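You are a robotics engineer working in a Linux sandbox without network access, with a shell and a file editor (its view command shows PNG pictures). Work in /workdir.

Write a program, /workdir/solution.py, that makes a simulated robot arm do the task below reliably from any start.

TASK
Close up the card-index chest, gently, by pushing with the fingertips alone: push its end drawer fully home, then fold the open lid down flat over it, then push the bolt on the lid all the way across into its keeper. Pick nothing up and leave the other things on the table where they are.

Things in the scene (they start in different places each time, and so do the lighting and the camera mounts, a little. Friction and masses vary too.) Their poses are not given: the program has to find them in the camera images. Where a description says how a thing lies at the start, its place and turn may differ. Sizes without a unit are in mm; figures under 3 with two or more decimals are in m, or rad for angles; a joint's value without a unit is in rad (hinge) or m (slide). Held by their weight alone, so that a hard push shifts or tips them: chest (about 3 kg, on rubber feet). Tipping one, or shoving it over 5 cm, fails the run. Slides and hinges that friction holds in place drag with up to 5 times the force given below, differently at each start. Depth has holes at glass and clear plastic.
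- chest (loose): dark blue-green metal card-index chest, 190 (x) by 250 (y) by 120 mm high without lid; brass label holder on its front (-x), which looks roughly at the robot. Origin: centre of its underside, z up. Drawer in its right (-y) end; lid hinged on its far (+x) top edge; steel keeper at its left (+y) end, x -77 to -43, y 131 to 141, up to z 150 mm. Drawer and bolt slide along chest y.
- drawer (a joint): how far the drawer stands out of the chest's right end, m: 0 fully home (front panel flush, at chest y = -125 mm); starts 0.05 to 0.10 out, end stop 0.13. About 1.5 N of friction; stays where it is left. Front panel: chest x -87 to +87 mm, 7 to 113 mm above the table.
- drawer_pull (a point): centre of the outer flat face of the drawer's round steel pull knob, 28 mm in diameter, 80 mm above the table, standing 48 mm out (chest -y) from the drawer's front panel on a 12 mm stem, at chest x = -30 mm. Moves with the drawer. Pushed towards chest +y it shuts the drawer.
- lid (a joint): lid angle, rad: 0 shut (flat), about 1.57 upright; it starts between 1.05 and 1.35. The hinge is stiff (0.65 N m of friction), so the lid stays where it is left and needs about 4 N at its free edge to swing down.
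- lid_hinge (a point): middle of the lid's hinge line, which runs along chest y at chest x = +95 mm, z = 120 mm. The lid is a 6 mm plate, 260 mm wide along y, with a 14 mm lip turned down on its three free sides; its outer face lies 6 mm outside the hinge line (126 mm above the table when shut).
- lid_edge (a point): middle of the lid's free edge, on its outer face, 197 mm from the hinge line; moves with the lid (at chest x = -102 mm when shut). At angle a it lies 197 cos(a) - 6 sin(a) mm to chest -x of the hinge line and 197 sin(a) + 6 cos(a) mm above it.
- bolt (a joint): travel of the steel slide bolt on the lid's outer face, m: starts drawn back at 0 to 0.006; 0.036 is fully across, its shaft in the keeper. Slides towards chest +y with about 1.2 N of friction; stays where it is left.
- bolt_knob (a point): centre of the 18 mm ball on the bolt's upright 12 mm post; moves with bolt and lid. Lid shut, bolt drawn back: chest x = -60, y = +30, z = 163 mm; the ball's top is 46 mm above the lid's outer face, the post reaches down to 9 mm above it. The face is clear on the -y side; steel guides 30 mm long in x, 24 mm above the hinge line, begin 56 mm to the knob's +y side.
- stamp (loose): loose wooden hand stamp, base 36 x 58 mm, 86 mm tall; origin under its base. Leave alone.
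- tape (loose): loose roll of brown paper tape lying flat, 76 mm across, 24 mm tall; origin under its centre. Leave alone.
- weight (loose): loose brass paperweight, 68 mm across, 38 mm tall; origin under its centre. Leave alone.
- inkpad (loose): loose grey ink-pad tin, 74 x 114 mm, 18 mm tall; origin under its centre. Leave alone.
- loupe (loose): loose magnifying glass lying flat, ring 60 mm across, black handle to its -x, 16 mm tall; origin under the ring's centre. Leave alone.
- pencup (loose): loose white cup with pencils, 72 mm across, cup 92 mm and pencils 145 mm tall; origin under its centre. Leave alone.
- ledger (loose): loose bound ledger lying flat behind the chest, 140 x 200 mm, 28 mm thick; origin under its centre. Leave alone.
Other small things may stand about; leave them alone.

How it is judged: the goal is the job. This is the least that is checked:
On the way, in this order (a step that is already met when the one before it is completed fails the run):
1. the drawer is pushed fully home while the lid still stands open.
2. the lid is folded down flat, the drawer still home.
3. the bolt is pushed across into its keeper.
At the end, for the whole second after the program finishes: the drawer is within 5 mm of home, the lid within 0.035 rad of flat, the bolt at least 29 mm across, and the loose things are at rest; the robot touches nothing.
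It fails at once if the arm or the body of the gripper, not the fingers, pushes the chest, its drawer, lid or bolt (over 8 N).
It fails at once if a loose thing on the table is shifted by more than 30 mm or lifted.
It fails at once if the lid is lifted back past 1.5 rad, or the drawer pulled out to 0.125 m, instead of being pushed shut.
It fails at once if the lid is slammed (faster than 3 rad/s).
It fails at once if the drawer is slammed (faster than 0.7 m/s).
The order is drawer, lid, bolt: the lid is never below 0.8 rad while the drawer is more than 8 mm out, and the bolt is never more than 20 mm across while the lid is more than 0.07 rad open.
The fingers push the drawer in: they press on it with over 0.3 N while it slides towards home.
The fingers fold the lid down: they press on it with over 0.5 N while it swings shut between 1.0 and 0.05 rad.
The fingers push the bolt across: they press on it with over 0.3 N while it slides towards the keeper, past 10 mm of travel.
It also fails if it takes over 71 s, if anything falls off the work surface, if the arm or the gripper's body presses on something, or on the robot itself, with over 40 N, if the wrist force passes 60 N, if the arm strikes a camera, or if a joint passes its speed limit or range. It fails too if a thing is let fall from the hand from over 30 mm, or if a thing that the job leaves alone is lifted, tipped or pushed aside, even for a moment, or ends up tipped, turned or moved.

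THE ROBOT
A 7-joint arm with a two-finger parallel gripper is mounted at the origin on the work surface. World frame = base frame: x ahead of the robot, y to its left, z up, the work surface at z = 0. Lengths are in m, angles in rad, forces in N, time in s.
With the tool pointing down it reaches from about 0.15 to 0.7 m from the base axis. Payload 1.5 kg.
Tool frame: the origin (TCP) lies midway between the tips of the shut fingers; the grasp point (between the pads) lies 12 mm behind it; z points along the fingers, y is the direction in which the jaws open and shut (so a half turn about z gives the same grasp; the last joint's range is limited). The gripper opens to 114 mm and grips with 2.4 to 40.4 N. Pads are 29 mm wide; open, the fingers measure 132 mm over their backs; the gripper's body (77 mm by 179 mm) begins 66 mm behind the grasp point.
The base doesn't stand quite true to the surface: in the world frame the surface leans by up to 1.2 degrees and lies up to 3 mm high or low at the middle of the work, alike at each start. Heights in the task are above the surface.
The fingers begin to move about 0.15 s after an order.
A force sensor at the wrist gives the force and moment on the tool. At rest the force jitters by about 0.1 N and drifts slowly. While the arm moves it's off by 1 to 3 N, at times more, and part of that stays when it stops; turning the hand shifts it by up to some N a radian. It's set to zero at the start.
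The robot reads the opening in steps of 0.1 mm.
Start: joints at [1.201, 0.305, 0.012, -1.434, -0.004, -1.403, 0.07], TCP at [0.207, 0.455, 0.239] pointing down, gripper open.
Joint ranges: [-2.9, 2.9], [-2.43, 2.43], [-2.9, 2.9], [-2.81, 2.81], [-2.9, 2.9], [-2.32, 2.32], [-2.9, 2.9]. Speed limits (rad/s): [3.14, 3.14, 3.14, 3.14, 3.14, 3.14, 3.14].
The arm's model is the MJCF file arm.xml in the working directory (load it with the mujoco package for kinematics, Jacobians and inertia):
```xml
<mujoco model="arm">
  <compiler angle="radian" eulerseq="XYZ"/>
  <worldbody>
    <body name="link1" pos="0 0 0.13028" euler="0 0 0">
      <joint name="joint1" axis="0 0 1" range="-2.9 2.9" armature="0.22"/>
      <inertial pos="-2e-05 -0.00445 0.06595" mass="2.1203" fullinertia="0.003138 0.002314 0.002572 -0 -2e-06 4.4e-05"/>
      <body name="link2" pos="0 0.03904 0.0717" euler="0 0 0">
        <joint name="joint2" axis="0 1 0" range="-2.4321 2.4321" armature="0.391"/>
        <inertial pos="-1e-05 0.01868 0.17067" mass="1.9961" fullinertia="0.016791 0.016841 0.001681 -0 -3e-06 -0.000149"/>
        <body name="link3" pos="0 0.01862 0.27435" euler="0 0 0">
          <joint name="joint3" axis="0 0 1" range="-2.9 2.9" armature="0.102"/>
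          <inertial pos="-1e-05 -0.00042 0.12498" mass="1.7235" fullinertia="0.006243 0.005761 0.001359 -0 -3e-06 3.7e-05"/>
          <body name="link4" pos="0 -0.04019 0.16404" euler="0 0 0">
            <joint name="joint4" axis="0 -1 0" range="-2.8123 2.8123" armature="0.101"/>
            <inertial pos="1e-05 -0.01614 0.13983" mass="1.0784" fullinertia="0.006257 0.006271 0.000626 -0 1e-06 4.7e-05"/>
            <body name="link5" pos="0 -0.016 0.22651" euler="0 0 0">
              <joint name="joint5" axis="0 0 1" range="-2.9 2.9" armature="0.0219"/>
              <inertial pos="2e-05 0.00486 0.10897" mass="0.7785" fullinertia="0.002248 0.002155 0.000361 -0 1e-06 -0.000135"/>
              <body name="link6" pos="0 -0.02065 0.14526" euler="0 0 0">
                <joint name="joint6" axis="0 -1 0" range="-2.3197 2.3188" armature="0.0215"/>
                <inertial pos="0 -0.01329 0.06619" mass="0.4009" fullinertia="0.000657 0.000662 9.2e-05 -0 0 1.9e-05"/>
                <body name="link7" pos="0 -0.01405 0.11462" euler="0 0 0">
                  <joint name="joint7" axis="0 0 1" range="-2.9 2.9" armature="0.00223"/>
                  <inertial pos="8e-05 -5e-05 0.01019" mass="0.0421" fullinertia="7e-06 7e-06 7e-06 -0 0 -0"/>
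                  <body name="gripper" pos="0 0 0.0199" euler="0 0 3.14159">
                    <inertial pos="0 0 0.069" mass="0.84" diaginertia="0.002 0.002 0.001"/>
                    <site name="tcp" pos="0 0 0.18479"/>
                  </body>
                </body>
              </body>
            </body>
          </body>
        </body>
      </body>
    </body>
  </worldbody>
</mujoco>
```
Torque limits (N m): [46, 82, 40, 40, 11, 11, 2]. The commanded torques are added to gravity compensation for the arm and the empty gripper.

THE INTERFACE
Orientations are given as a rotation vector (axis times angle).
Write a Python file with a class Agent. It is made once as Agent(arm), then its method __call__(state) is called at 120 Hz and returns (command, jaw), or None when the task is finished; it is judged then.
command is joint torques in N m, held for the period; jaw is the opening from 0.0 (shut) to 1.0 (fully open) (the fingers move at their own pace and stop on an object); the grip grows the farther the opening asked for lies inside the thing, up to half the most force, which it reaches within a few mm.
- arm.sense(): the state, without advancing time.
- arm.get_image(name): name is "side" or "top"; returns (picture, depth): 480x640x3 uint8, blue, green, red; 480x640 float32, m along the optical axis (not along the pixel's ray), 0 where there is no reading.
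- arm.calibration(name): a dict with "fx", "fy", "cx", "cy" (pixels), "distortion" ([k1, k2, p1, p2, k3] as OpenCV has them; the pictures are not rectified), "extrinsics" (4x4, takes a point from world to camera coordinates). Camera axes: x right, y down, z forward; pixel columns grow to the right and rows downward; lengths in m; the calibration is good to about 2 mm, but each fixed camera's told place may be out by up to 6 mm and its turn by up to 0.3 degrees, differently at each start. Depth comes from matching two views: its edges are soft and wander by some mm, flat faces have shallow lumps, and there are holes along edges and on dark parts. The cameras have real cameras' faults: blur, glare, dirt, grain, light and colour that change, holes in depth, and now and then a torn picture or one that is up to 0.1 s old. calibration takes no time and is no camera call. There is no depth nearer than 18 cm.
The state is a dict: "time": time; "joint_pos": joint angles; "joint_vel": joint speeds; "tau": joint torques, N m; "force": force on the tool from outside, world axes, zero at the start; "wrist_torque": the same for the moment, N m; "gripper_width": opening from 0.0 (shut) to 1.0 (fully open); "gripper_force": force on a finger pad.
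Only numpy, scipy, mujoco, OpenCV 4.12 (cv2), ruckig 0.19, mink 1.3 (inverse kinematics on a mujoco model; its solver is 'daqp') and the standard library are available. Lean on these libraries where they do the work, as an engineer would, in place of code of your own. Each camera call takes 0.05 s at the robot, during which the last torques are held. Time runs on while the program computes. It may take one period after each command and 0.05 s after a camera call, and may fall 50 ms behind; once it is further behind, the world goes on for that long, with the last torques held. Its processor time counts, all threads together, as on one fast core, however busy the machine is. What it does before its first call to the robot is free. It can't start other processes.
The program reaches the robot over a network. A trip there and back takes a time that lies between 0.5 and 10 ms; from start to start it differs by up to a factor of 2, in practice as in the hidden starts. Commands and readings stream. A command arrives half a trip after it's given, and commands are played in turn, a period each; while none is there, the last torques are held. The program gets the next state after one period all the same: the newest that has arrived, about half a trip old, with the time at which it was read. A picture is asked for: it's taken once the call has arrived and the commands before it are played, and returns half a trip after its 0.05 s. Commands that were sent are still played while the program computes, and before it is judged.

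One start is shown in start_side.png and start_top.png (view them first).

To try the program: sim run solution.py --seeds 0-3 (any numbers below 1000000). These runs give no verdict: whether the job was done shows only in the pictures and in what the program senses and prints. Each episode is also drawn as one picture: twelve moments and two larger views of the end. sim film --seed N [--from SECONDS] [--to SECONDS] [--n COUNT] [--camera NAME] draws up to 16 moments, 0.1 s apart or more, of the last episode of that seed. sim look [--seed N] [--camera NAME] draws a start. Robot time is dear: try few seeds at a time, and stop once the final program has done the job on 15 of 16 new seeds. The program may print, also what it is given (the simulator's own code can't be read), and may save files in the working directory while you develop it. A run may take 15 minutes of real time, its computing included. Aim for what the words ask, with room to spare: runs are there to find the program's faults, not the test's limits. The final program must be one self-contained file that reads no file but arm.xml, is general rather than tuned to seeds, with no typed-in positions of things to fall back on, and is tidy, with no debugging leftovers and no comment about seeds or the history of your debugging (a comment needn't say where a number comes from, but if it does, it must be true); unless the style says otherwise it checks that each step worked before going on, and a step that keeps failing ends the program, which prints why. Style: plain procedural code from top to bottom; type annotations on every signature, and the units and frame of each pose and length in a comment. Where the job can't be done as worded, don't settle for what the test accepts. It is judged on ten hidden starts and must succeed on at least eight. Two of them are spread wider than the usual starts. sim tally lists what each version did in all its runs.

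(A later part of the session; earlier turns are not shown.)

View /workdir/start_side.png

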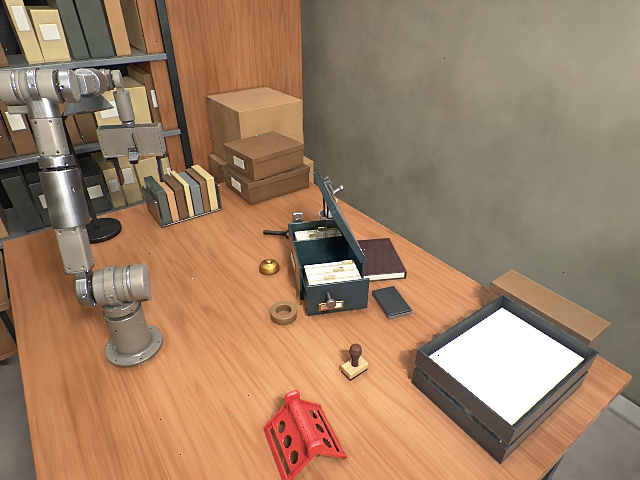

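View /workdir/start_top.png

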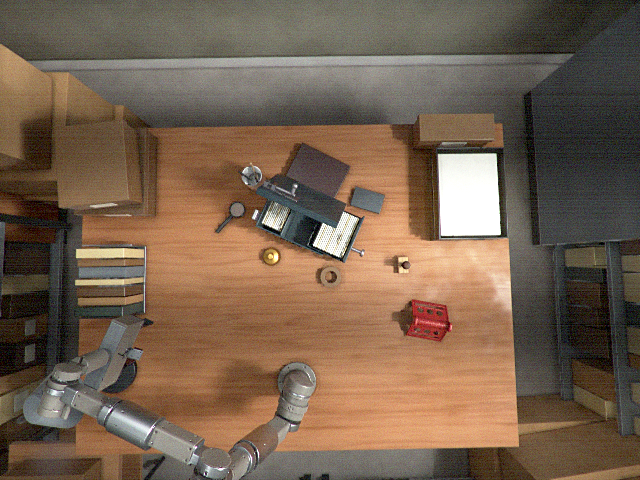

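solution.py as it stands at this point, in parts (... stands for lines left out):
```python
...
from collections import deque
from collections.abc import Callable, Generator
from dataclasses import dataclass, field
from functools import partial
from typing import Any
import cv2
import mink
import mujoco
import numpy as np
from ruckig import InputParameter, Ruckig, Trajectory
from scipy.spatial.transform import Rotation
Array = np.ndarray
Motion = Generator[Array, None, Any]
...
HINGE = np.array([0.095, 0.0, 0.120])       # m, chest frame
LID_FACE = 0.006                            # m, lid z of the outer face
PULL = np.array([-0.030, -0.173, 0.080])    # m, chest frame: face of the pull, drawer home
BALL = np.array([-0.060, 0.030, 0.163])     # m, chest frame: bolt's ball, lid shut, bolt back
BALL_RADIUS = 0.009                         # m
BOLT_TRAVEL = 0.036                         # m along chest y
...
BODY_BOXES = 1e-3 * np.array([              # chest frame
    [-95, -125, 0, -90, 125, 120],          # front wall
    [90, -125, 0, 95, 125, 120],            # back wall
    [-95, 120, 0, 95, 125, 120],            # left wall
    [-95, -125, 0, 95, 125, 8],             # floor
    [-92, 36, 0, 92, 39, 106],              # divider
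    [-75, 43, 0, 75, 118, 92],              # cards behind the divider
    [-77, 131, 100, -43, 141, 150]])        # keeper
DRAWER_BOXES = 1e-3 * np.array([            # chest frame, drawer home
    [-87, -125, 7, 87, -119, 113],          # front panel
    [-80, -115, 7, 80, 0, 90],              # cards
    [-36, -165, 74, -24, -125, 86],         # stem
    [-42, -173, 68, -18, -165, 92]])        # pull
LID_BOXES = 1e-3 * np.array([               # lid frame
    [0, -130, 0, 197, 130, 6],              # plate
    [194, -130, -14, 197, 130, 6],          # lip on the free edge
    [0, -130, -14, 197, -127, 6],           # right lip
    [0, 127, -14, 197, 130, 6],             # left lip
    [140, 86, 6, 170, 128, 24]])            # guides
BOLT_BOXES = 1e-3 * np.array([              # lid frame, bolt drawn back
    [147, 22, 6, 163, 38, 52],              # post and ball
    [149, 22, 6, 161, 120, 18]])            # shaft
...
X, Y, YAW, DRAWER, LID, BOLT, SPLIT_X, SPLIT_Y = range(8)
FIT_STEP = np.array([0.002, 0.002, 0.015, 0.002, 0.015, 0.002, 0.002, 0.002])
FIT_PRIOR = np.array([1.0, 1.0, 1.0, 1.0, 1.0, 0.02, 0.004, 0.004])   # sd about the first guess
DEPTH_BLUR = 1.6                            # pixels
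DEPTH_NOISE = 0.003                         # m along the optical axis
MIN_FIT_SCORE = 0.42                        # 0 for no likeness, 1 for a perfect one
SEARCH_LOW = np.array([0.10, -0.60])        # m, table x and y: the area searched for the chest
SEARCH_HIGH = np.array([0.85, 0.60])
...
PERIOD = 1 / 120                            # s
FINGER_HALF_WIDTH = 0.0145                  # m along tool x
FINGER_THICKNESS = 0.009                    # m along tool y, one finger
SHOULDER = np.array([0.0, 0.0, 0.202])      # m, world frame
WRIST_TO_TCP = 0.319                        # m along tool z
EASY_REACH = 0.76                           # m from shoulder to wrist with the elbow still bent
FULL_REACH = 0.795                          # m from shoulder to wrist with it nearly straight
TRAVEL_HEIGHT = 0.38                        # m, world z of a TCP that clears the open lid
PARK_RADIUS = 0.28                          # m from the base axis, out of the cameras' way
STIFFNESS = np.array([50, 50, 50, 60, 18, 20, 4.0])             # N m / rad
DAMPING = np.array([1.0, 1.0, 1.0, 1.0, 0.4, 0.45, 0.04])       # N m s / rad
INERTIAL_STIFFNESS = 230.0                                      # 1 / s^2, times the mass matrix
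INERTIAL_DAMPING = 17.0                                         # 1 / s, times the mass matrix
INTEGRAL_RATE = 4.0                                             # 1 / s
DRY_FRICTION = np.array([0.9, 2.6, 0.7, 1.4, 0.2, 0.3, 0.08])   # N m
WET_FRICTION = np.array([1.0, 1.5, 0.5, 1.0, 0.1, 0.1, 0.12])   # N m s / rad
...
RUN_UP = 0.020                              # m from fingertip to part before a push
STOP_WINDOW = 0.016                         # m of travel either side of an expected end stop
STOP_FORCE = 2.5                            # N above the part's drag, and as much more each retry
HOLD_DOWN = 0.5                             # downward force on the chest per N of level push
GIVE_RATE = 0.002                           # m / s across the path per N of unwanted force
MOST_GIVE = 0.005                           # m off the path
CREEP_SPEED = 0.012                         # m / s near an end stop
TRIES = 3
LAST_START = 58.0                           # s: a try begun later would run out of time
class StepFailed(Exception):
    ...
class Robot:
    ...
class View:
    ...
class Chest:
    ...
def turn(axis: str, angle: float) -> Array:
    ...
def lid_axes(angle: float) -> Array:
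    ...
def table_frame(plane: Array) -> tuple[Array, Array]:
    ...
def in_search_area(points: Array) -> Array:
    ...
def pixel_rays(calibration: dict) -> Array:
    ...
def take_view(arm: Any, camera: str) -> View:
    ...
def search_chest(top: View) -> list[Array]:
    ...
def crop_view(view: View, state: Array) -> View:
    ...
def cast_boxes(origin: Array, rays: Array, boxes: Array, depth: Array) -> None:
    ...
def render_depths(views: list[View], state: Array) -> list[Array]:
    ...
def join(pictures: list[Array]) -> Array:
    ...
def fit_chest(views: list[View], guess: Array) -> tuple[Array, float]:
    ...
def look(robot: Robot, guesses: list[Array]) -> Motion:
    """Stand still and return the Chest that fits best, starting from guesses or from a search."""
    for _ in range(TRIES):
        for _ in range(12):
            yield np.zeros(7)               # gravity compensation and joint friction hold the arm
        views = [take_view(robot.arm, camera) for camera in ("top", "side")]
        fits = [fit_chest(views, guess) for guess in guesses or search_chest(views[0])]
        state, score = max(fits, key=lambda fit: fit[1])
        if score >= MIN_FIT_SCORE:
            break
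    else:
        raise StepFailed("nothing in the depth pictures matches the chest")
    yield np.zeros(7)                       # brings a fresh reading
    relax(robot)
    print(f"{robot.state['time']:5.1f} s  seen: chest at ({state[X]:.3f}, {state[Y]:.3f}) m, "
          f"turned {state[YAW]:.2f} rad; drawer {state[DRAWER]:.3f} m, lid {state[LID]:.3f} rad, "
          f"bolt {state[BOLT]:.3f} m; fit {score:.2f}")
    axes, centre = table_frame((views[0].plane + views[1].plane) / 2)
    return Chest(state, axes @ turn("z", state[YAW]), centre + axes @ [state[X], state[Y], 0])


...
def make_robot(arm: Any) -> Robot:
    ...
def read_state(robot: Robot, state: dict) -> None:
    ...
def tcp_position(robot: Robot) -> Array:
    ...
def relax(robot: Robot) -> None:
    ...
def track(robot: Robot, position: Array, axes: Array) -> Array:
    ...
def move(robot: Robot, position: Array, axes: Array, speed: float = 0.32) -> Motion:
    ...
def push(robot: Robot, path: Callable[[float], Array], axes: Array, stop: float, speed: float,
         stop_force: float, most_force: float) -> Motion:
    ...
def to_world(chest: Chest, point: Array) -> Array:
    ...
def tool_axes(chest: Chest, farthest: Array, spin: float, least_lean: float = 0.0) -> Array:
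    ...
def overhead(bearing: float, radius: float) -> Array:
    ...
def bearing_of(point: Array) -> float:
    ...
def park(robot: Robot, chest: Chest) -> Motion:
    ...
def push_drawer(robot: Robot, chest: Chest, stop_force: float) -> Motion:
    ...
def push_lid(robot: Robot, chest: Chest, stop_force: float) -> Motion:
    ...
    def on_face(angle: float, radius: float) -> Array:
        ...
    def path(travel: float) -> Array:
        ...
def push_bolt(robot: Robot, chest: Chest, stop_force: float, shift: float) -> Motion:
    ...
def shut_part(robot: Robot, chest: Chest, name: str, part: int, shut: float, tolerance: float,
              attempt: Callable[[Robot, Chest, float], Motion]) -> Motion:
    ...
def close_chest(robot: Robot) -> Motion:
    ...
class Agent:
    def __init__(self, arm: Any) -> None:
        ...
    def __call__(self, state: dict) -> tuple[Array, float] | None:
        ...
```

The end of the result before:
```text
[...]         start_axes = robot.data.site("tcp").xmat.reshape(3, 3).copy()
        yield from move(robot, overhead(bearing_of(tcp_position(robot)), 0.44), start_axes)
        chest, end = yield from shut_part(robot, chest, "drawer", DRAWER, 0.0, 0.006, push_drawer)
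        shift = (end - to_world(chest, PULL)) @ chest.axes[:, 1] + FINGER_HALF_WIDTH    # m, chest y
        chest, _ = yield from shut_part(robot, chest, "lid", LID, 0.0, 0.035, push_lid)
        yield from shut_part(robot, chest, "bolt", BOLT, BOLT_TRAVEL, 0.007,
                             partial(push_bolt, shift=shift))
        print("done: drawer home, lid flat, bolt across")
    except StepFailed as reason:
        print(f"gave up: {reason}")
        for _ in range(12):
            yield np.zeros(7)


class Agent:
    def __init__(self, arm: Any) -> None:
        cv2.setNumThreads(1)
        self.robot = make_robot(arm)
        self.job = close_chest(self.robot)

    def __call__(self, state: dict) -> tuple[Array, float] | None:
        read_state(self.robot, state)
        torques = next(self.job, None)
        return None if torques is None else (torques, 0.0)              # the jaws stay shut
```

```bash
cd /workdir; python - <<'E'
s=open('solution.py').read()
a="        state, score = max(fits, key=lambda fit: fit[1])\n"
assert a in s
s=s.replace(a,"        state, score = fit_chest(views, max(fits, key=lambda fit: fit[1])[0])\n")
open('solution.py','w').write(s)
E
sim run solution.py --seeds 1000-1007 | tee r1.txt
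```

```text
seed 1000: ran (42.9 s, 3.68 s of it while the program computed)
  peaks (forces smoothed over 0.04 s; joint_speed as a share of its limit): {'wrist_N': 9.67, 'joint_speed': 0.59}
  printed:
      2.1 s  seen: chest at (0.575, 0.094) m, turned -0.55 rad; drawer 0.054 m, lid 1.058 rad, bolt 0.005 m; fit 0.60
     11.8 s  felt: drag 6.2 N, stopped with 8.7 N, +3.6 mm from the expected end stop
     17.1 s  seen: chest at (0.576, 0.095) m, turned -0.55 rad; drawer -0.002 m, lid 1.053 rad, bolt 0.002 m; fit 0.59
     26.9 s  felt: drag 2.1 N, stopped with 4.6 N, +6.4 mm from the expected end stop
     30.9 s  seen: chest at (0.577, 0.096) m, turned -0.55 rad; drawer 0.000 m, lid -0.002 rad, bolt 0.002 m; fit 0.62
     37.7 s  felt: drag 2.2 N, stopped with 4.7 N, -1.7 mm from the expected end stop
     41.6 s  seen: chest at (0.577, 0.096) m, turned -0.55 rad; drawer 0.001 m, lid -0.003 rad, bolt 0.034 m; fit 0.62
    done: drawer home, lid flat, bolt across
seed 1001: ran (44.84 s, 4.07 s of it while the program computed)
  peaks (forces smoothed over 0.04 s; joint_speed as a share of its limit): {'wrist_N': 9.84, 'joint_speed': 0.54}
  printed:
      2.0 s  seen: chest at (0.561, 0.012) m, turned 0.25 rad; drawer 0.055 m, lid 1.064 rad, bolt 0.001 m; fit 0.56
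     12.4 s  felt: drag 6.8 N, stopped with 9.3 N, +3.6 mm from the expected end stop
     19.2 s  seen: chest at (0.561, 0.013) m, turned 0.25 rad; drawer -0.001 m, lid 1.067 rad, bolt 0.003 m; fit 0.57
     29.2 s  felt: drag 4.0 N, stopped with 6.6 N, +8.8 mm from the expected end stop
     33.3 s  seen: chest at (0.562, 0.013) m, turned 0.24 rad; drawer 0.001 m, lid -0.005 rad, bolt 0.002 m; fit 0.64
     39.7 s  felt: drag 2.2 N, stopped with 4.7 N, -0.5 mm from the expected end stop
     43.5 s  seen: chest at (0.562, 0.013) m, turned 0.24 rad; drawer 0.001 m, lid -0.005 rad, bolt 0.034 m; fit 0.66
    done: drawer home, lid flat, bolt across
seed 1002: ran (45.82 s, 4.28 s of it while the program computed)
  peaks (forces smoothed over 0.04 s; joint_speed as a share of its limit): {'wrist_N': 9.77, 'joint_speed': 0.57}
  printed:
      2.5 s  seen: chest at (0.565, 0.164) m, turned 0.54 rad; drawer 0.066 m, lid 1.174 rad, bolt 0.006 m; fit 0.53
     13.2 s  felt: drag 6.6 N, stopped with 9.2 N, +4.8 mm from the expected end stop
     20.1 s  seen: chest at (0.566, 0.163) m, turned 0.55 rad; drawer -0.002 m, lid 1.170 rad, bolt 0.004 m; fit 0.55
     30.3 s  felt: drag 3.8 N, stopped with 6.4 N, +2.3 mm from the expected end stop
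     34.3 s  seen: chest at (0.566, 0.165) m, turned 0.54 rad; drawer -0.000 m, lid -0.005 rad, bolt 0.005 m; fit 0.61
     40.7 s  felt: drag 2.6 N, stopped with 5.2 N, -1.9 mm from the expected end stop
     44.5 s  seen: chest at (0.565, 0.164) m, turned 0.53 rad; drawer 0.000 m, lid -0.003 rad, bolt 0.036 m; fit 0.60
    done: drawer home, lid flat, bolt across
seed 1003: ran (45.5 s, 3.55 s of it while the program computed)
  peaks (forces smoothed over 0.04 s; joint_speed as a share of its limit): {'wrist_N': 9.92, 'joint_speed': 0.47}
  printed:
      1.9 s  seen: chest at (0.581, -0.040) m, turned -0.12 rad; drawer 0.076 m, lid 1.335 rad, bolt 0.002 m; fit 0.54
     12.8 s  felt: drag 6.9 N, stopped with 9.4 N, +1.1 mm from the expected end stop
     19.1 s  seen: chest at (0.581, -0.039) m, turned -0.11 rad; drawer -0.002 m, lid 1.334 rad, bolt 0.001 m; fit 0.52
     29.8 s  felt: drag 4.3 N, stopped with 6.8 N, -2.2 mm from the expected end stop
     33.7 s  seen: chest at (0.582, -0.038) m, turned -0.12 rad; drawer -0.000 m, lid 0.007 rad, bolt 0.002 m; fit 0.62
     40.4 s  felt: drag 4.8 N, stopped with 7.4 N, -0.8 mm from the expected end stop
     44.2 s  seen: chest at (0.582, -0.038) m, turned -0.12 rad; drawer 0.000 m, lid 0.006 rad, bolt 0.036 m; fit 0.61
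    done: drawer home, lid flat, bolt across
seed 1004: ran (43.83 s, 3.96 s of it while the program computed)
  peaks (forces smoothed over 0.04 s; joint_speed as a share of its limit): {'wrist_N': 10.3, 'joint_speed': 0.53}
  printed:
      2.1 s  seen: chest at (0.430, -0.029) m, turned -0.23 rad; drawer 0.077 m, lid 1.138 rad, bolt -0.000 m; fit 0.57
     13.5 s  felt: drag 6.8 N, stopped with 9.3 N, +9.3 mm from the expected end stop
     19.4 s  seen: chest at (0.430, -0.028) m, turned -0.23 rad; drawer -0.001 m, lid 1.138 rad, bolt -0.001 m; fit 0.57
     29.1 s  felt: drag 3.4 N, stopped with 6.0 N, +4.5 mm from the expected end stop
     32.8 s  seen: chest at (0.430, -0.027) m, turned -0.23 rad; drawer 0.002 m, lid -0.004 rad, bolt 0.005 m; fit 0.65
     39.0 s  felt: drag 5.8 N, stopped with 8.3 N, -1.0 mm from the expected end stop
     42.5 s  seen: chest at (0.431, -0.027) m, turned -0.23 rad; drawer 0.003 m, lid -0.002 rad, bolt 0.033 m; fit 0.65
    done: drawer home, lid flat, bolt across
seed 1005: ran (43.41 s, 4.32 s of it while the program computed)
  peaks (forces smoothed over 0.04 s; joint_speed as a share of its limit): {'wrist_N': 10.48, 'joint_speed': 0.51}
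  printed:
      2.3 s  seen: chest at (0.447, 0.076) m, turned 0.09 rad; drawer 0.086 m, lid 1.067 rad, bolt 0.006 m; fit 0.55
     13.3 s  felt: drag 7.0 N, stopped with 9.6 N, +4.7 mm from the expected end stop
     19.6 s  seen: chest at (0.447, 0.077) m, turned 0.09 rad; drawer -0.002 m, lid 1.066 rad, bolt 0.006 m; fit 0.55
     28.6 s  felt: drag 2.1 N, stopped with 4.7 N, +0.1 mm from the expected end stop
     32.3 s  seen: chest at (0.447, 0.078) m, turned 0.08 rad; drawer 0.000 m, lid 0.001 rad, bolt 0.008 m; fit 0.60
     38.5 s  felt: drag 4.7 N, stopped with 7.3 N, -1.1 mm from the expected end stop
     42.1 s  seen: chest at (0.447, 0.078) m, turned 0.08 rad; drawer 0.000 m, lid 0.003 rad, bolt 0.039 m; fit 0.63
    done: drawer home, lid flat, bolt across
seed 1006: ran (44.0 s, 3.97 s of it while the program computed)
  peaks (forces smoothed over 0.04 s; joint_speed as a share of its limit): {'wrist_N': 8.03, 'joint_speed': 0.49}
  printed:
      2.0 s  seen: chest at (0.510, -0.040) m, turned -0.15 rad; drawer 0.057 m, lid 1.183 rad, bolt 0.002 m; fit 0.56
     12.2 s  felt: drag 5.1 N, stopped with 7.7 N, +4.0 mm from the expected end stop
     18.5 s  seen: chest at (0.511, -0.039) m, turned -0.15 rad; drawer -0.001 m, lid 1.182 rad, bolt 0.002 m; fit 0.56
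     28.9 s  felt: drag 3.8 N, stopped with 6.4 N, +7.5 mm from the expected end stop
     32.7 s  seen: chest at (0.511, -0.038) m, turned -0.15 rad; drawer 0.001 m, lid -0.005 rad, bolt 0.003 m; fit 0.64
     39.0 s  felt: drag 3.2 N, stopped with 5.8 N, -0.9 mm from the expected end stop
     42.7 s  seen: chest at (0.511, -0.038) m, turned -0.15 rad; drawer 0.001 m, lid -0.004 rad, bolt 0.035 m; fit 0.62
    done: drawer home, lid flat, bolt across
seed 1007: ran (45.38 s, 3.52 s of it while the program computed)
  peaks (forces smoothed over 0.04 s; joint_speed as a share of its limit): {'wrist_N': 7.17, 'joint_speed': 0.61}
  printed:
      1.7 s  seen: chest at (0.573, 0.097) m, turned -0.56 rad; drawer 0.090 m, lid 1.273 rad, bolt 0.007 m; fit 0.56
     13.1 s  felt: drag 4.0 N, stopped with 6.5 N, +10.6 mm from the expected end stop
     18.4 s  seen: chest at (0.573, 0.097) m, turned -0.56 rad; drawer -0.001 m, lid 1.270 rad, bolt 0.006 m; fit 0.56
     29.3 s  felt: drag 3.1 N, stopped with 5.7 N, +4.6 mm from the expected end stop
     33.4 s  seen: chest at (0.574, 0.099) m, turned -0.55 rad; drawer 0.001 m, lid -0.001 rad, bolt 0.007 m; fit 0.64
     40.1 s  felt: drag 1.5 N, stopped with 4.1 N, -1.8 mm from the expected end stop
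     44.1 s  seen: chest at (0.573, 0.099) m, turned -0.55 rad; drawer 0.000 m, lid -0.001 rad, bolt 0.035 m; fit 0.65
    done: drawer home, lid flat, bolt across
seed 1000 drawn, picture: /workdir/pics/film_36_1000.png
seed 1001 drawn, picture: /workdir/pics/film_36_1001.png
seed 1002 drawn, picture: /workdir/pics/film_36_1002.png
seed 1003 drawn, picture: /workdir/pics/film_36_1003.png
seed 1004 drawn, picture: /workdir/pics/film_36_1004.png
seed 1005 drawn, picture: /workdir/pics/film_36_1005.png
seed 1006 drawn, picture: /workdir/pics/film_36_1006.png
seed 1007 drawn, picture: /workdir/pics/film_36_1007.png
8 run
```

```bash
cd /workdir; sim run solution.py --seeds 1008-1015 | tee r2.txt | grep -v drawn; sim film --seed 1003 --from 9 --to 41 --n 16 --camera side; sim film --seed 1003 --from 0 --to 45 --n 2 --camera top; sim tally
```

```text
seed 1008: ran (43.88 s, 3.98 s of it while the program computed)
  peaks (forces smoothed over 0.04 s; joint_speed as a share of its limit): {'wrist_N': 11.09, 'joint_speed': 0.52}
  printed:
      2.1 s  seen: chest at (0.493, 0.015) m, turned -0.15 rad; drawer 0.091 m, lid 1.117 rad, bolt -0.000 m; fit 0.57
     13.5 s  felt: drag 7.3 N, stopped with 9.9 N, +5.8 mm from the expected end stop
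     19.7 s  seen: chest at (0.493, 0.015) m, turned -0.15 rad; drawer -0.001 m, lid 1.115 rad, bolt -0.000 m; fit 0.56
     29.0 s  felt: drag 4.2 N, stopped with 6.9 N, +0.7 mm from the expected end stop
     32.7 s  seen: chest at (0.494, 0.016) m, turned -0.16 rad; drawer 0.002 m, lid 0.004 rad, bolt 0.003 m; fit 0.66
     39.0 s  felt: drag 4.6 N, stopped with 7.2 N, -1.5 mm from the expected end stop
     42.6 s  seen: chest at (0.494, 0.016) m, turned -0.15 rad; drawer 0.002 m, lid 0.008 rad, bolt 0.037 m; fit 0.65
    done: drawer home, lid flat, bolt across
seed 1009: ran (46.13 s, 4.17 s of it while the program computed)
  peaks (forces smoothed over 0.04 s; joint_speed as a share of its limit): {'wrist_N': 10.18, 'joint_speed': 0.49}
  printed:
      2.1 s  seen: chest at (0.546, 0.024) m, turned 0.22 rad; drawer 0.092 m, lid 1.230 rad, bolt 0.007 m; fit 0.56
     13.6 s  felt: drag 7.1 N, stopped with 9.6 N, +2.6 mm from the expected end stop
     20.5 s  seen: chest at (0.546, 0.024) m, turned 0.23 rad; drawer -0.002 m, lid 1.232 rad, bolt 0.008 m; fit 0.58
     30.8 s  felt: drag 3.8 N, stopped with 6.5 N, +1.4 mm from the expected end stop
     34.8 s  seen: chest at (0.546, 0.026) m, turned 0.22 rad; drawer 0.002 m, lid -0.000 rad, bolt 0.005 m; fit 0.63
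     41.1 s  felt: drag 3.3 N, stopped with 5.8 N, -2.0 mm from the expected end stop
     44.8 s  seen: chest at (0.547, 0.026) m, turned 0.23 rad; drawer 0.001 m, lid 0.001 rad, bolt 0.038 m; fit 0.64
    done: drawer home, lid flat, bolt across
seed 1010: ran (43.76 s, 4.28 s of it while the program computed)
  peaks (forces smoothed over 0.04 s; joint_speed as a share of its limit): {'wrist_N': 7.97, 'joint_speed': 0.59}
  printed:
      2.2 s  seen: chest at (0.440, 0.163) m, turned 0.59 rad; drawer 0.081 m, lid 1.085 rad, bolt 0.002 m; fit 0.58
     12.5 s  felt: drag 3.1 N, stopped with 5.6 N, +0.2 mm from the expected end stop
     19.3 s  seen: chest at (0.440, 0.164) m, turned 0.59 rad; drawer -0.001 m, lid 1.076 rad, bolt 0.002 m; fit 0.60
     28.8 s  felt: drag 4.1 N, stopped with 6.7 N, +6.1 mm from the expected end stop
     32.6 s  seen: chest at (0.441, 0.165) m, turned 0.58 rad; drawer 0.001 m, lid -0.006 rad, bolt -0.003 m; fit 0.66
     38.9 s  felt: drag 5.2 N, stopped with 7.7 N, -0.9 mm from the expected end stop
     42.5 s  seen: chest at (0.441, 0.165) m, turned 0.58 rad; drawer -0.000 m, lid -0.006 rad, bolt 0.035 m; fit 0.66
    done: drawer home, lid flat, bolt across
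seed 1011: ran (44.53 s, 3.68 s of it while the program computed)
  peaks (forces smoothed over 0.04 s; joint_speed as a share of its limit): {'wrist_N': 9.17, 'joint_speed': 0.5}
  printed:
      2.0 s  seen: chest at (0.593, 0.086) m, turned -0.16 rad; drawer 0.063 m, lid 1.291 rad, bolt 0.004 m; fit 0.54
     12.0 s  felt: drag 1.9 N, stopped with 4.5 N, +1.7 mm from the expected end stop
     17.9 s  seen: chest at (0.593, 0.087) m, turned -0.15 rad; drawer -0.001 m, lid 1.293 rad, bolt 0.004 m; fit 0.55
     28.8 s  felt: drag 4.3 N, stopped with 6.9 N, +2.6 mm from the expected end stop
     32.8 s  seen: chest at (0.594, 0.089) m, turned -0.16 rad; drawer 0.001 m, lid -0.005 rad, bolt 0.006 m; fit 0.62
     39.4 s  felt: drag 5.8 N, stopped with 8.3 N, -1.8 mm from the expected end stop
     43.2 s  seen: chest at (0.594, 0.088) m, turned -0.16 rad; drawer 0.002 m, lid -0.007 rad, bolt 0.036 m; fit 0.62
    done: drawer home, lid flat, bolt across
seed 1012: ran (43.42 s, 3.79 s of it while the program computed)
  peaks (forces smoothed over 0.04 s; joint_speed as a share of its limit): {'wrist_N': 7.94, 'joint_speed': 0.52}
  printed:
      2.1 s  seen: chest at (0.470, 0.117) m, turned 0.14 rad; drawer 0.072 m, lid 1.259 rad, bolt 0.007 m; fit 0.54
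     12.3 s  felt: drag 4.1 N, stopped with 6.6 N, +1.7 mm from the expected end stop
     18.3 s  seen: chest at (0.470, 0.117) m, turned 0.14 rad; drawer -0.003 m, lid 1.259 rad, bolt 0.006 m; fit 0.56
     28.8 s  felt: drag 4.6 N, stopped with 7.2 N, +2.2 mm from the expected end stop
     32.5 s  seen: chest at (0.470, 0.120) m, turned 0.14 rad; drawer 0.001 m, lid 0.005 rad, bolt 0.004 m; fit 0.63
     38.6 s  felt: drag 4.6 N, stopped with 7.2 N, -2.6 mm from the expected end stop
     42.1 s  seen: chest at (0.471, 0.120) m, turned 0.14 rad; drawer 0.001 m, lid 0.006 rad, bolt 0.035 m; fit 0.64
    done: drawer home, lid flat, bolt across
seed 1013: ran (45.94 s, 4.22 s of it while the program computed)
  peaks (forces smoothed over 0.04 s; joint_speed as a share of its limit): {'wrist_N': 8.09, 'joint_speed': 0.55}
  printed:
      2.1 s  seen: chest at (0.605, -0.008) m, turned 0.22 rad; drawer 0.084 m, lid 1.135 rad, bolt 0.000 m; fit 0.56
     13.2 s  felt: drag 5.7 N, stopped with 8.2 N, -0.7 mm from the expected end stop
     20.3 s  seen: chest at (0.605, -0.007) m, turned 0.23 rad; drawer -0.001 m, lid 1.132 rad, bolt -0.000 m; fit 0.54
     29.9 s  felt: drag 4.4 N, stopped with 7.0 N, -1.0 mm from the expected end stop
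     34.1 s  seen: chest at (0.606, -0.006) m, turned 0.22 rad; drawer 0.001 m, lid 0.003 rad, bolt 0.000 m; fit 0.63
     40.7 s  felt: drag 4.0 N, stopped with 6.5 N, -1.8 mm from the expected end stop
     44.6 s  seen: chest at (0.606, -0.006) m, turned 0.22 rad; drawer 0.001 m, lid 0.002 rad, bolt 0.036 m; fit 0.63
    done: drawer home, lid flat, bolt across
seed 1014: ran (45.35 s, 4.37 s of it while the program computed)
  peaks (forces smoothed over 0.04 s; joint_speed as a share of its limit): {'wrist_N': 6.93, 'joint_speed': 0.57}
  printed:
      2.3 s  seen: chest at (0.526, 0.178) m, turned 0.54 rad; drawer 0.082 m, lid 1.147 rad, bolt 0.006 m; fit 0.56
     13.2 s  felt: drag 2.2 N, stopped with 4.8 N, +1.3 mm from the expected end stop
     20.0 s  seen: chest at (0.526, 0.178) m, turned 0.55 rad; drawer -0.003 m, lid 1.146 rad, bolt 0.007 m; fit 0.55
     29.8 s  felt: drag 3.7 N, stopped with 6.3 N, -1.3 mm from the expected end stop
     33.8 s  seen: chest at (0.527, 0.179) m, turned 0.54 rad; drawer 0.000 m, lid 0.007 rad, bolt 0.007 m; fit 0.62
     40.2 s  felt: drag 4.4 N, stopped with 6.9 N, -0.9 mm from the expected end stop
     44.0 s  seen: chest at (0.526, 0.179) m, turned 0.55 rad; drawer 0.000 m, lid 0.008 rad, bolt 0.037 m; fit 0.63
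    done: drawer home, lid flat, bolt across
seed 1015: ran (44.38 s, 3.72 s of it while the program computed)
  peaks (forces smoothed over 0.04 s; joint_speed as a share of its limit): {'wrist_N': 8.96, 'joint_speed': 0.55}
  printed:
      1.9 s  seen: chest at (0.605, 0.013) m, turned -0.61 rad; drawer 0.059 m, lid 1.270 rad, bolt 0.001 m; fit 0.57
     12.0 s  felt: drag 5.5 N, stopped with 8.1 N, +3.7 mm from the expected end stop
     17.5 s  seen: chest at (0.605, 0.013) m, turned -0.61 rad; drawer -0.003 m, lid 1.271 rad, bolt 0.001 m; fit 0.56
     28.7 s  felt: drag 2.1 N, stopped with 4.7 N, +7.1 mm from the expected end stop
     32.7 s  seen: chest at (0.607, 0.016) m, turned -0.61 rad; drawer 0.003 m, lid -0.004 rad, bolt 0.002 m; fit 0.65
     39.1 s  felt: drag 3.2 N, stopped with 5.8 N, -3.3 mm from the expected end stop
     43.1 s  seen: chest at (0.608, 0.016) m, turned -0.61 rad; drawer 0.004 m, lid -0.002 rad, bolt 0.033 m; fit 0.65
    done: drawer home, lid flat, bolt across
8 run
picture: /workdir/pics/part_0_1003.png
picture: /workdir/pics/part_1_1003.png
version 1, cap.py: 2 runs, on seeds 0-1; peak wrist force 1 N, highest fall 0 mm, largest shift of a thing to be left alone 0 mm
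version 2, cap.py: 10 runs, on seeds 2-11; peak wrist force 1 N, highest fall 0 mm, largest shift of a thing to be left alone 0 mm
version 3, ctl.py: 1 runs, on seeds 0; peak wrist force 0 N, highest fall 0 mm, largest shift of a thing to be left alone 0 mm
version 4, ctl.py: 1 runs, on seeds 0; peak wrist force 30 N, highest fall 0 mm, largest shift of a thing to be left alone 0 mm
version 5, ctl.py: 1 runs, on seeds 0; peak wrist force 2 N, highest fall 0 mm, largest shift of a thing to be left alone 0 mm
version 6, dev.py: 7 runs, on seeds 0-6; peak wrist force 13 N, highest fall 0 mm, largest shift of a thing to be left alone 0 mm
version 7, dev.py: 6 runs, on seeds 1,3-4,7-9; peak wrist force 10 N, highest fall 0 mm, largest shift of a thing to be left alone 0 mm
version 8, solution.py as it stands: 16 runs, on seeds 1000-1015; peak wrist force 11 N, highest fall 0 mm, largest shift of a thing to be left alone 0 mm
```

View /workdir/pics/part_0_1003.png

```bash
cd /workdir; python - <<'E'
import cv2,numpy as np
ims=[cv2.resize(cv2.imread(f'pics/film_{36 if s<1008 else 44}_{s}.png')[780:1010,800:1080],None,fx=1.5,fy=1.3) if False else None for s in ()]
import glob
ims=[cv2.resize(cv2.imread(sorted(glob.glob(f'pics/film_*_{s}.png'))[-1])[830:1010,750:1020],None,fx=1.7,fy=1.7,interpolation=cv2.INTER_CUBIC) for s in range(1000,1016)]
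cv2.imwrite('g.png',np.vstack([np.hstack(ims[i:i+4]) for i in range(0,16,4)]))
E
grep -n -i 'seed\|pickle\|debug' solution.py; wc -l solution.py
```

View /workdir/g.png

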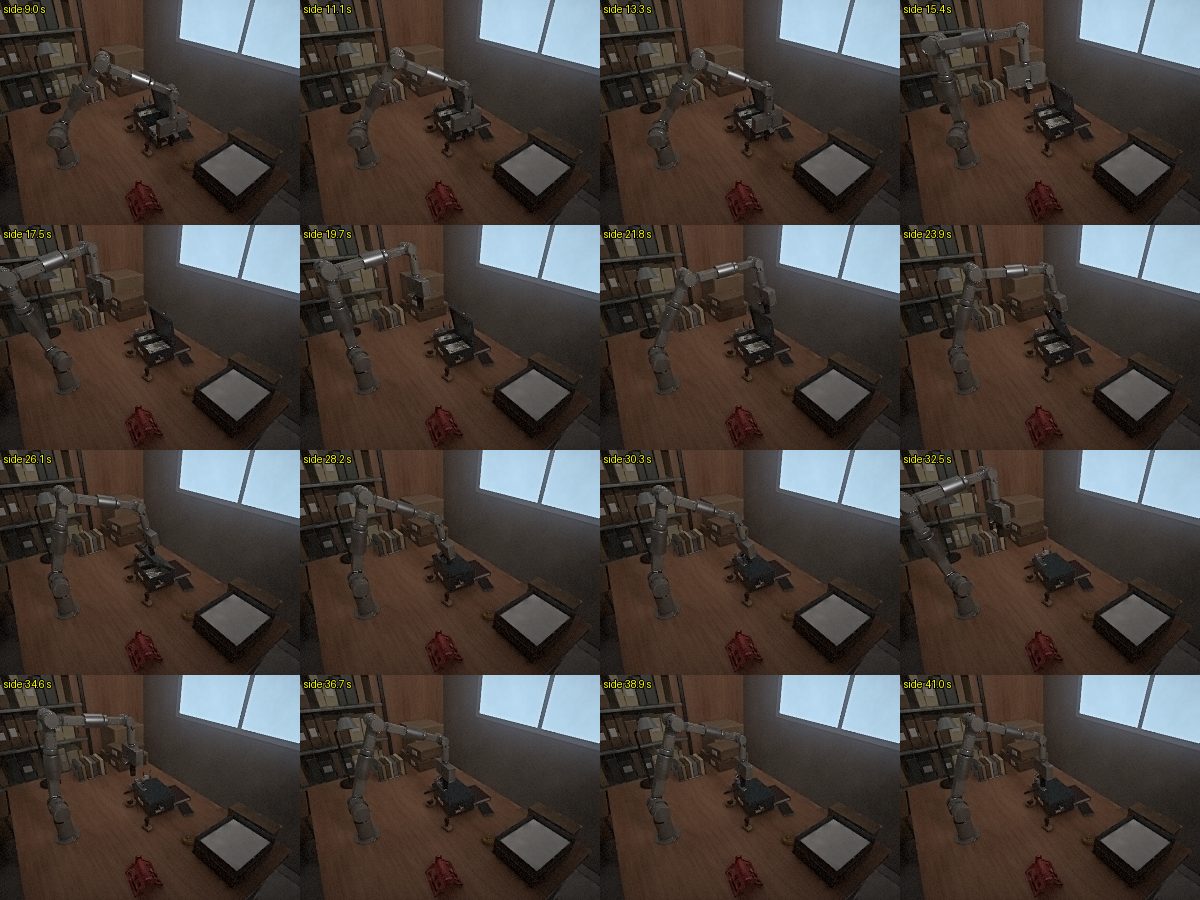

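```text
604 solution.py
```

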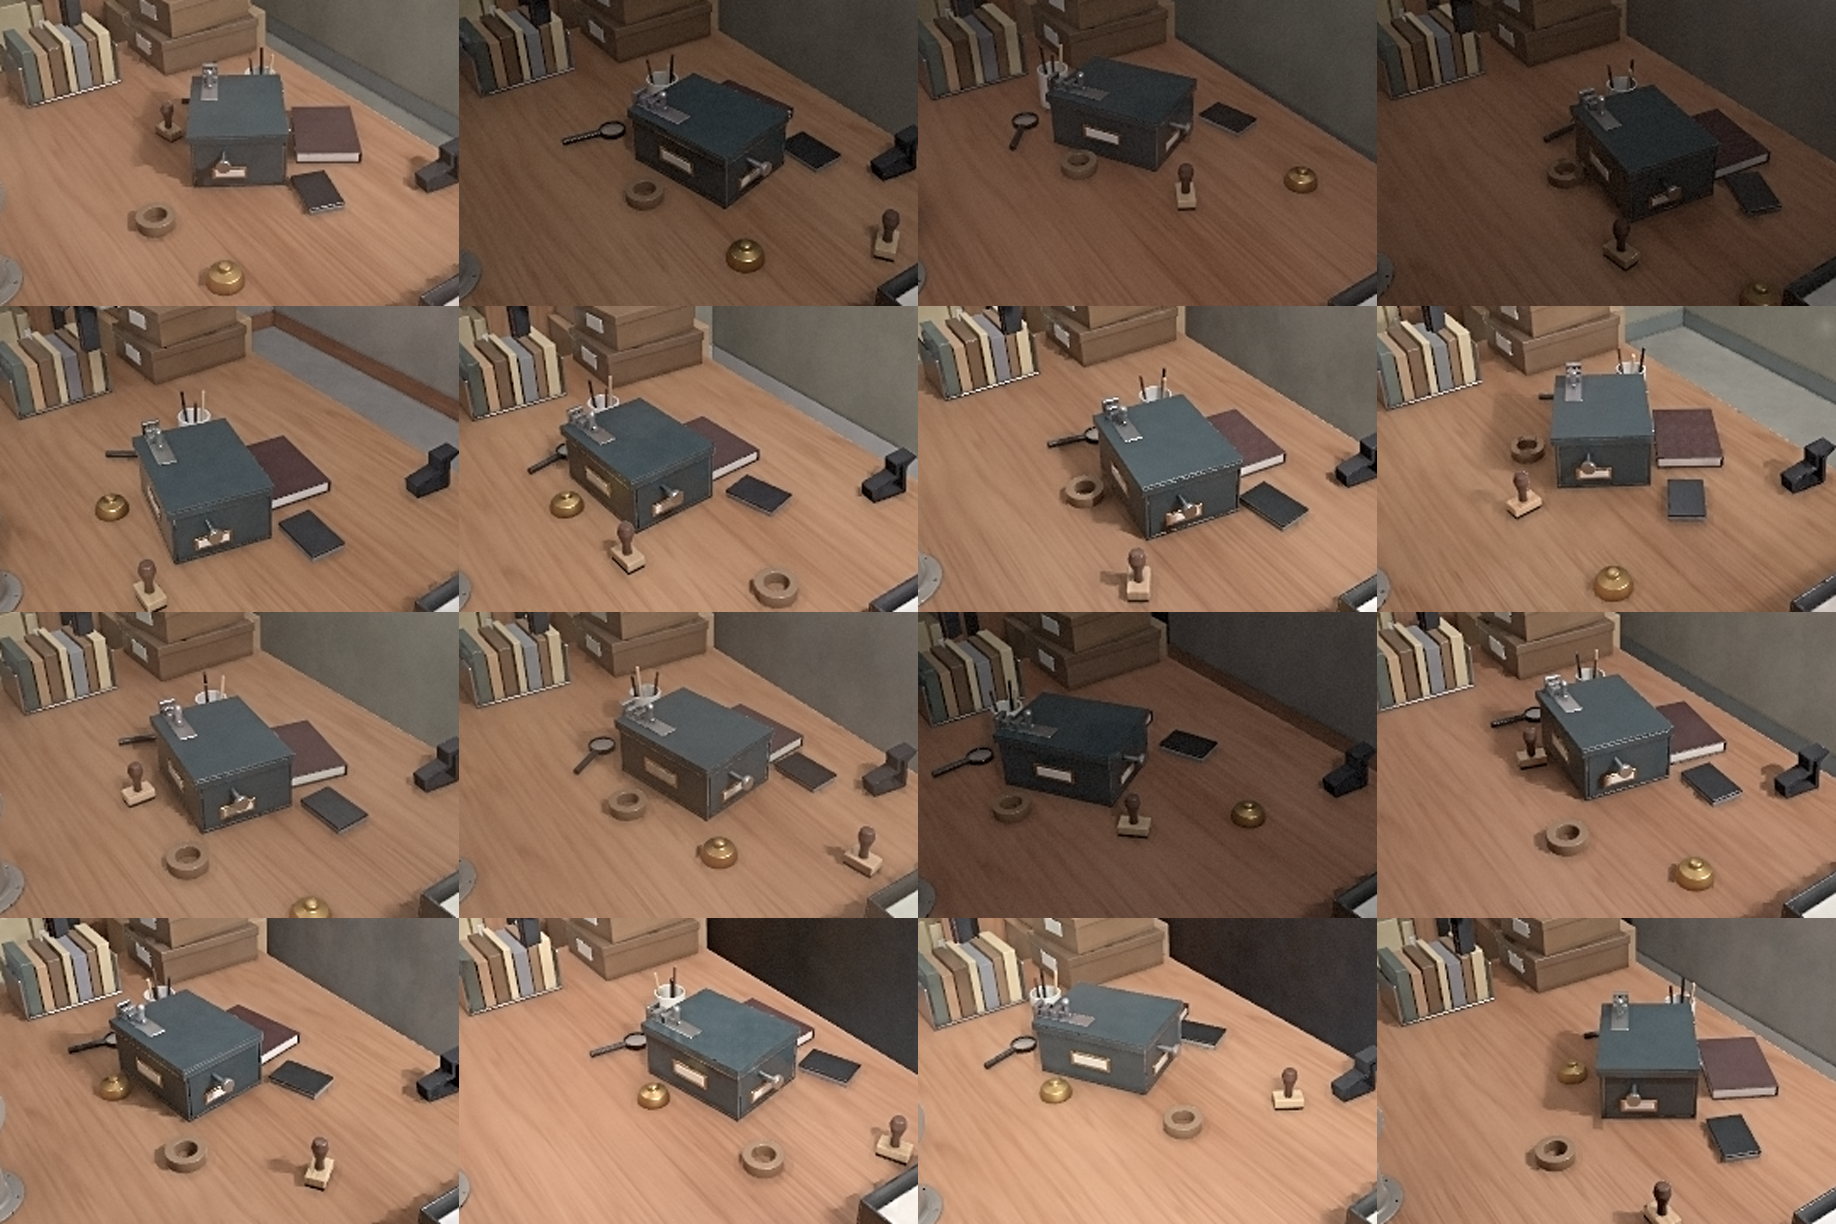

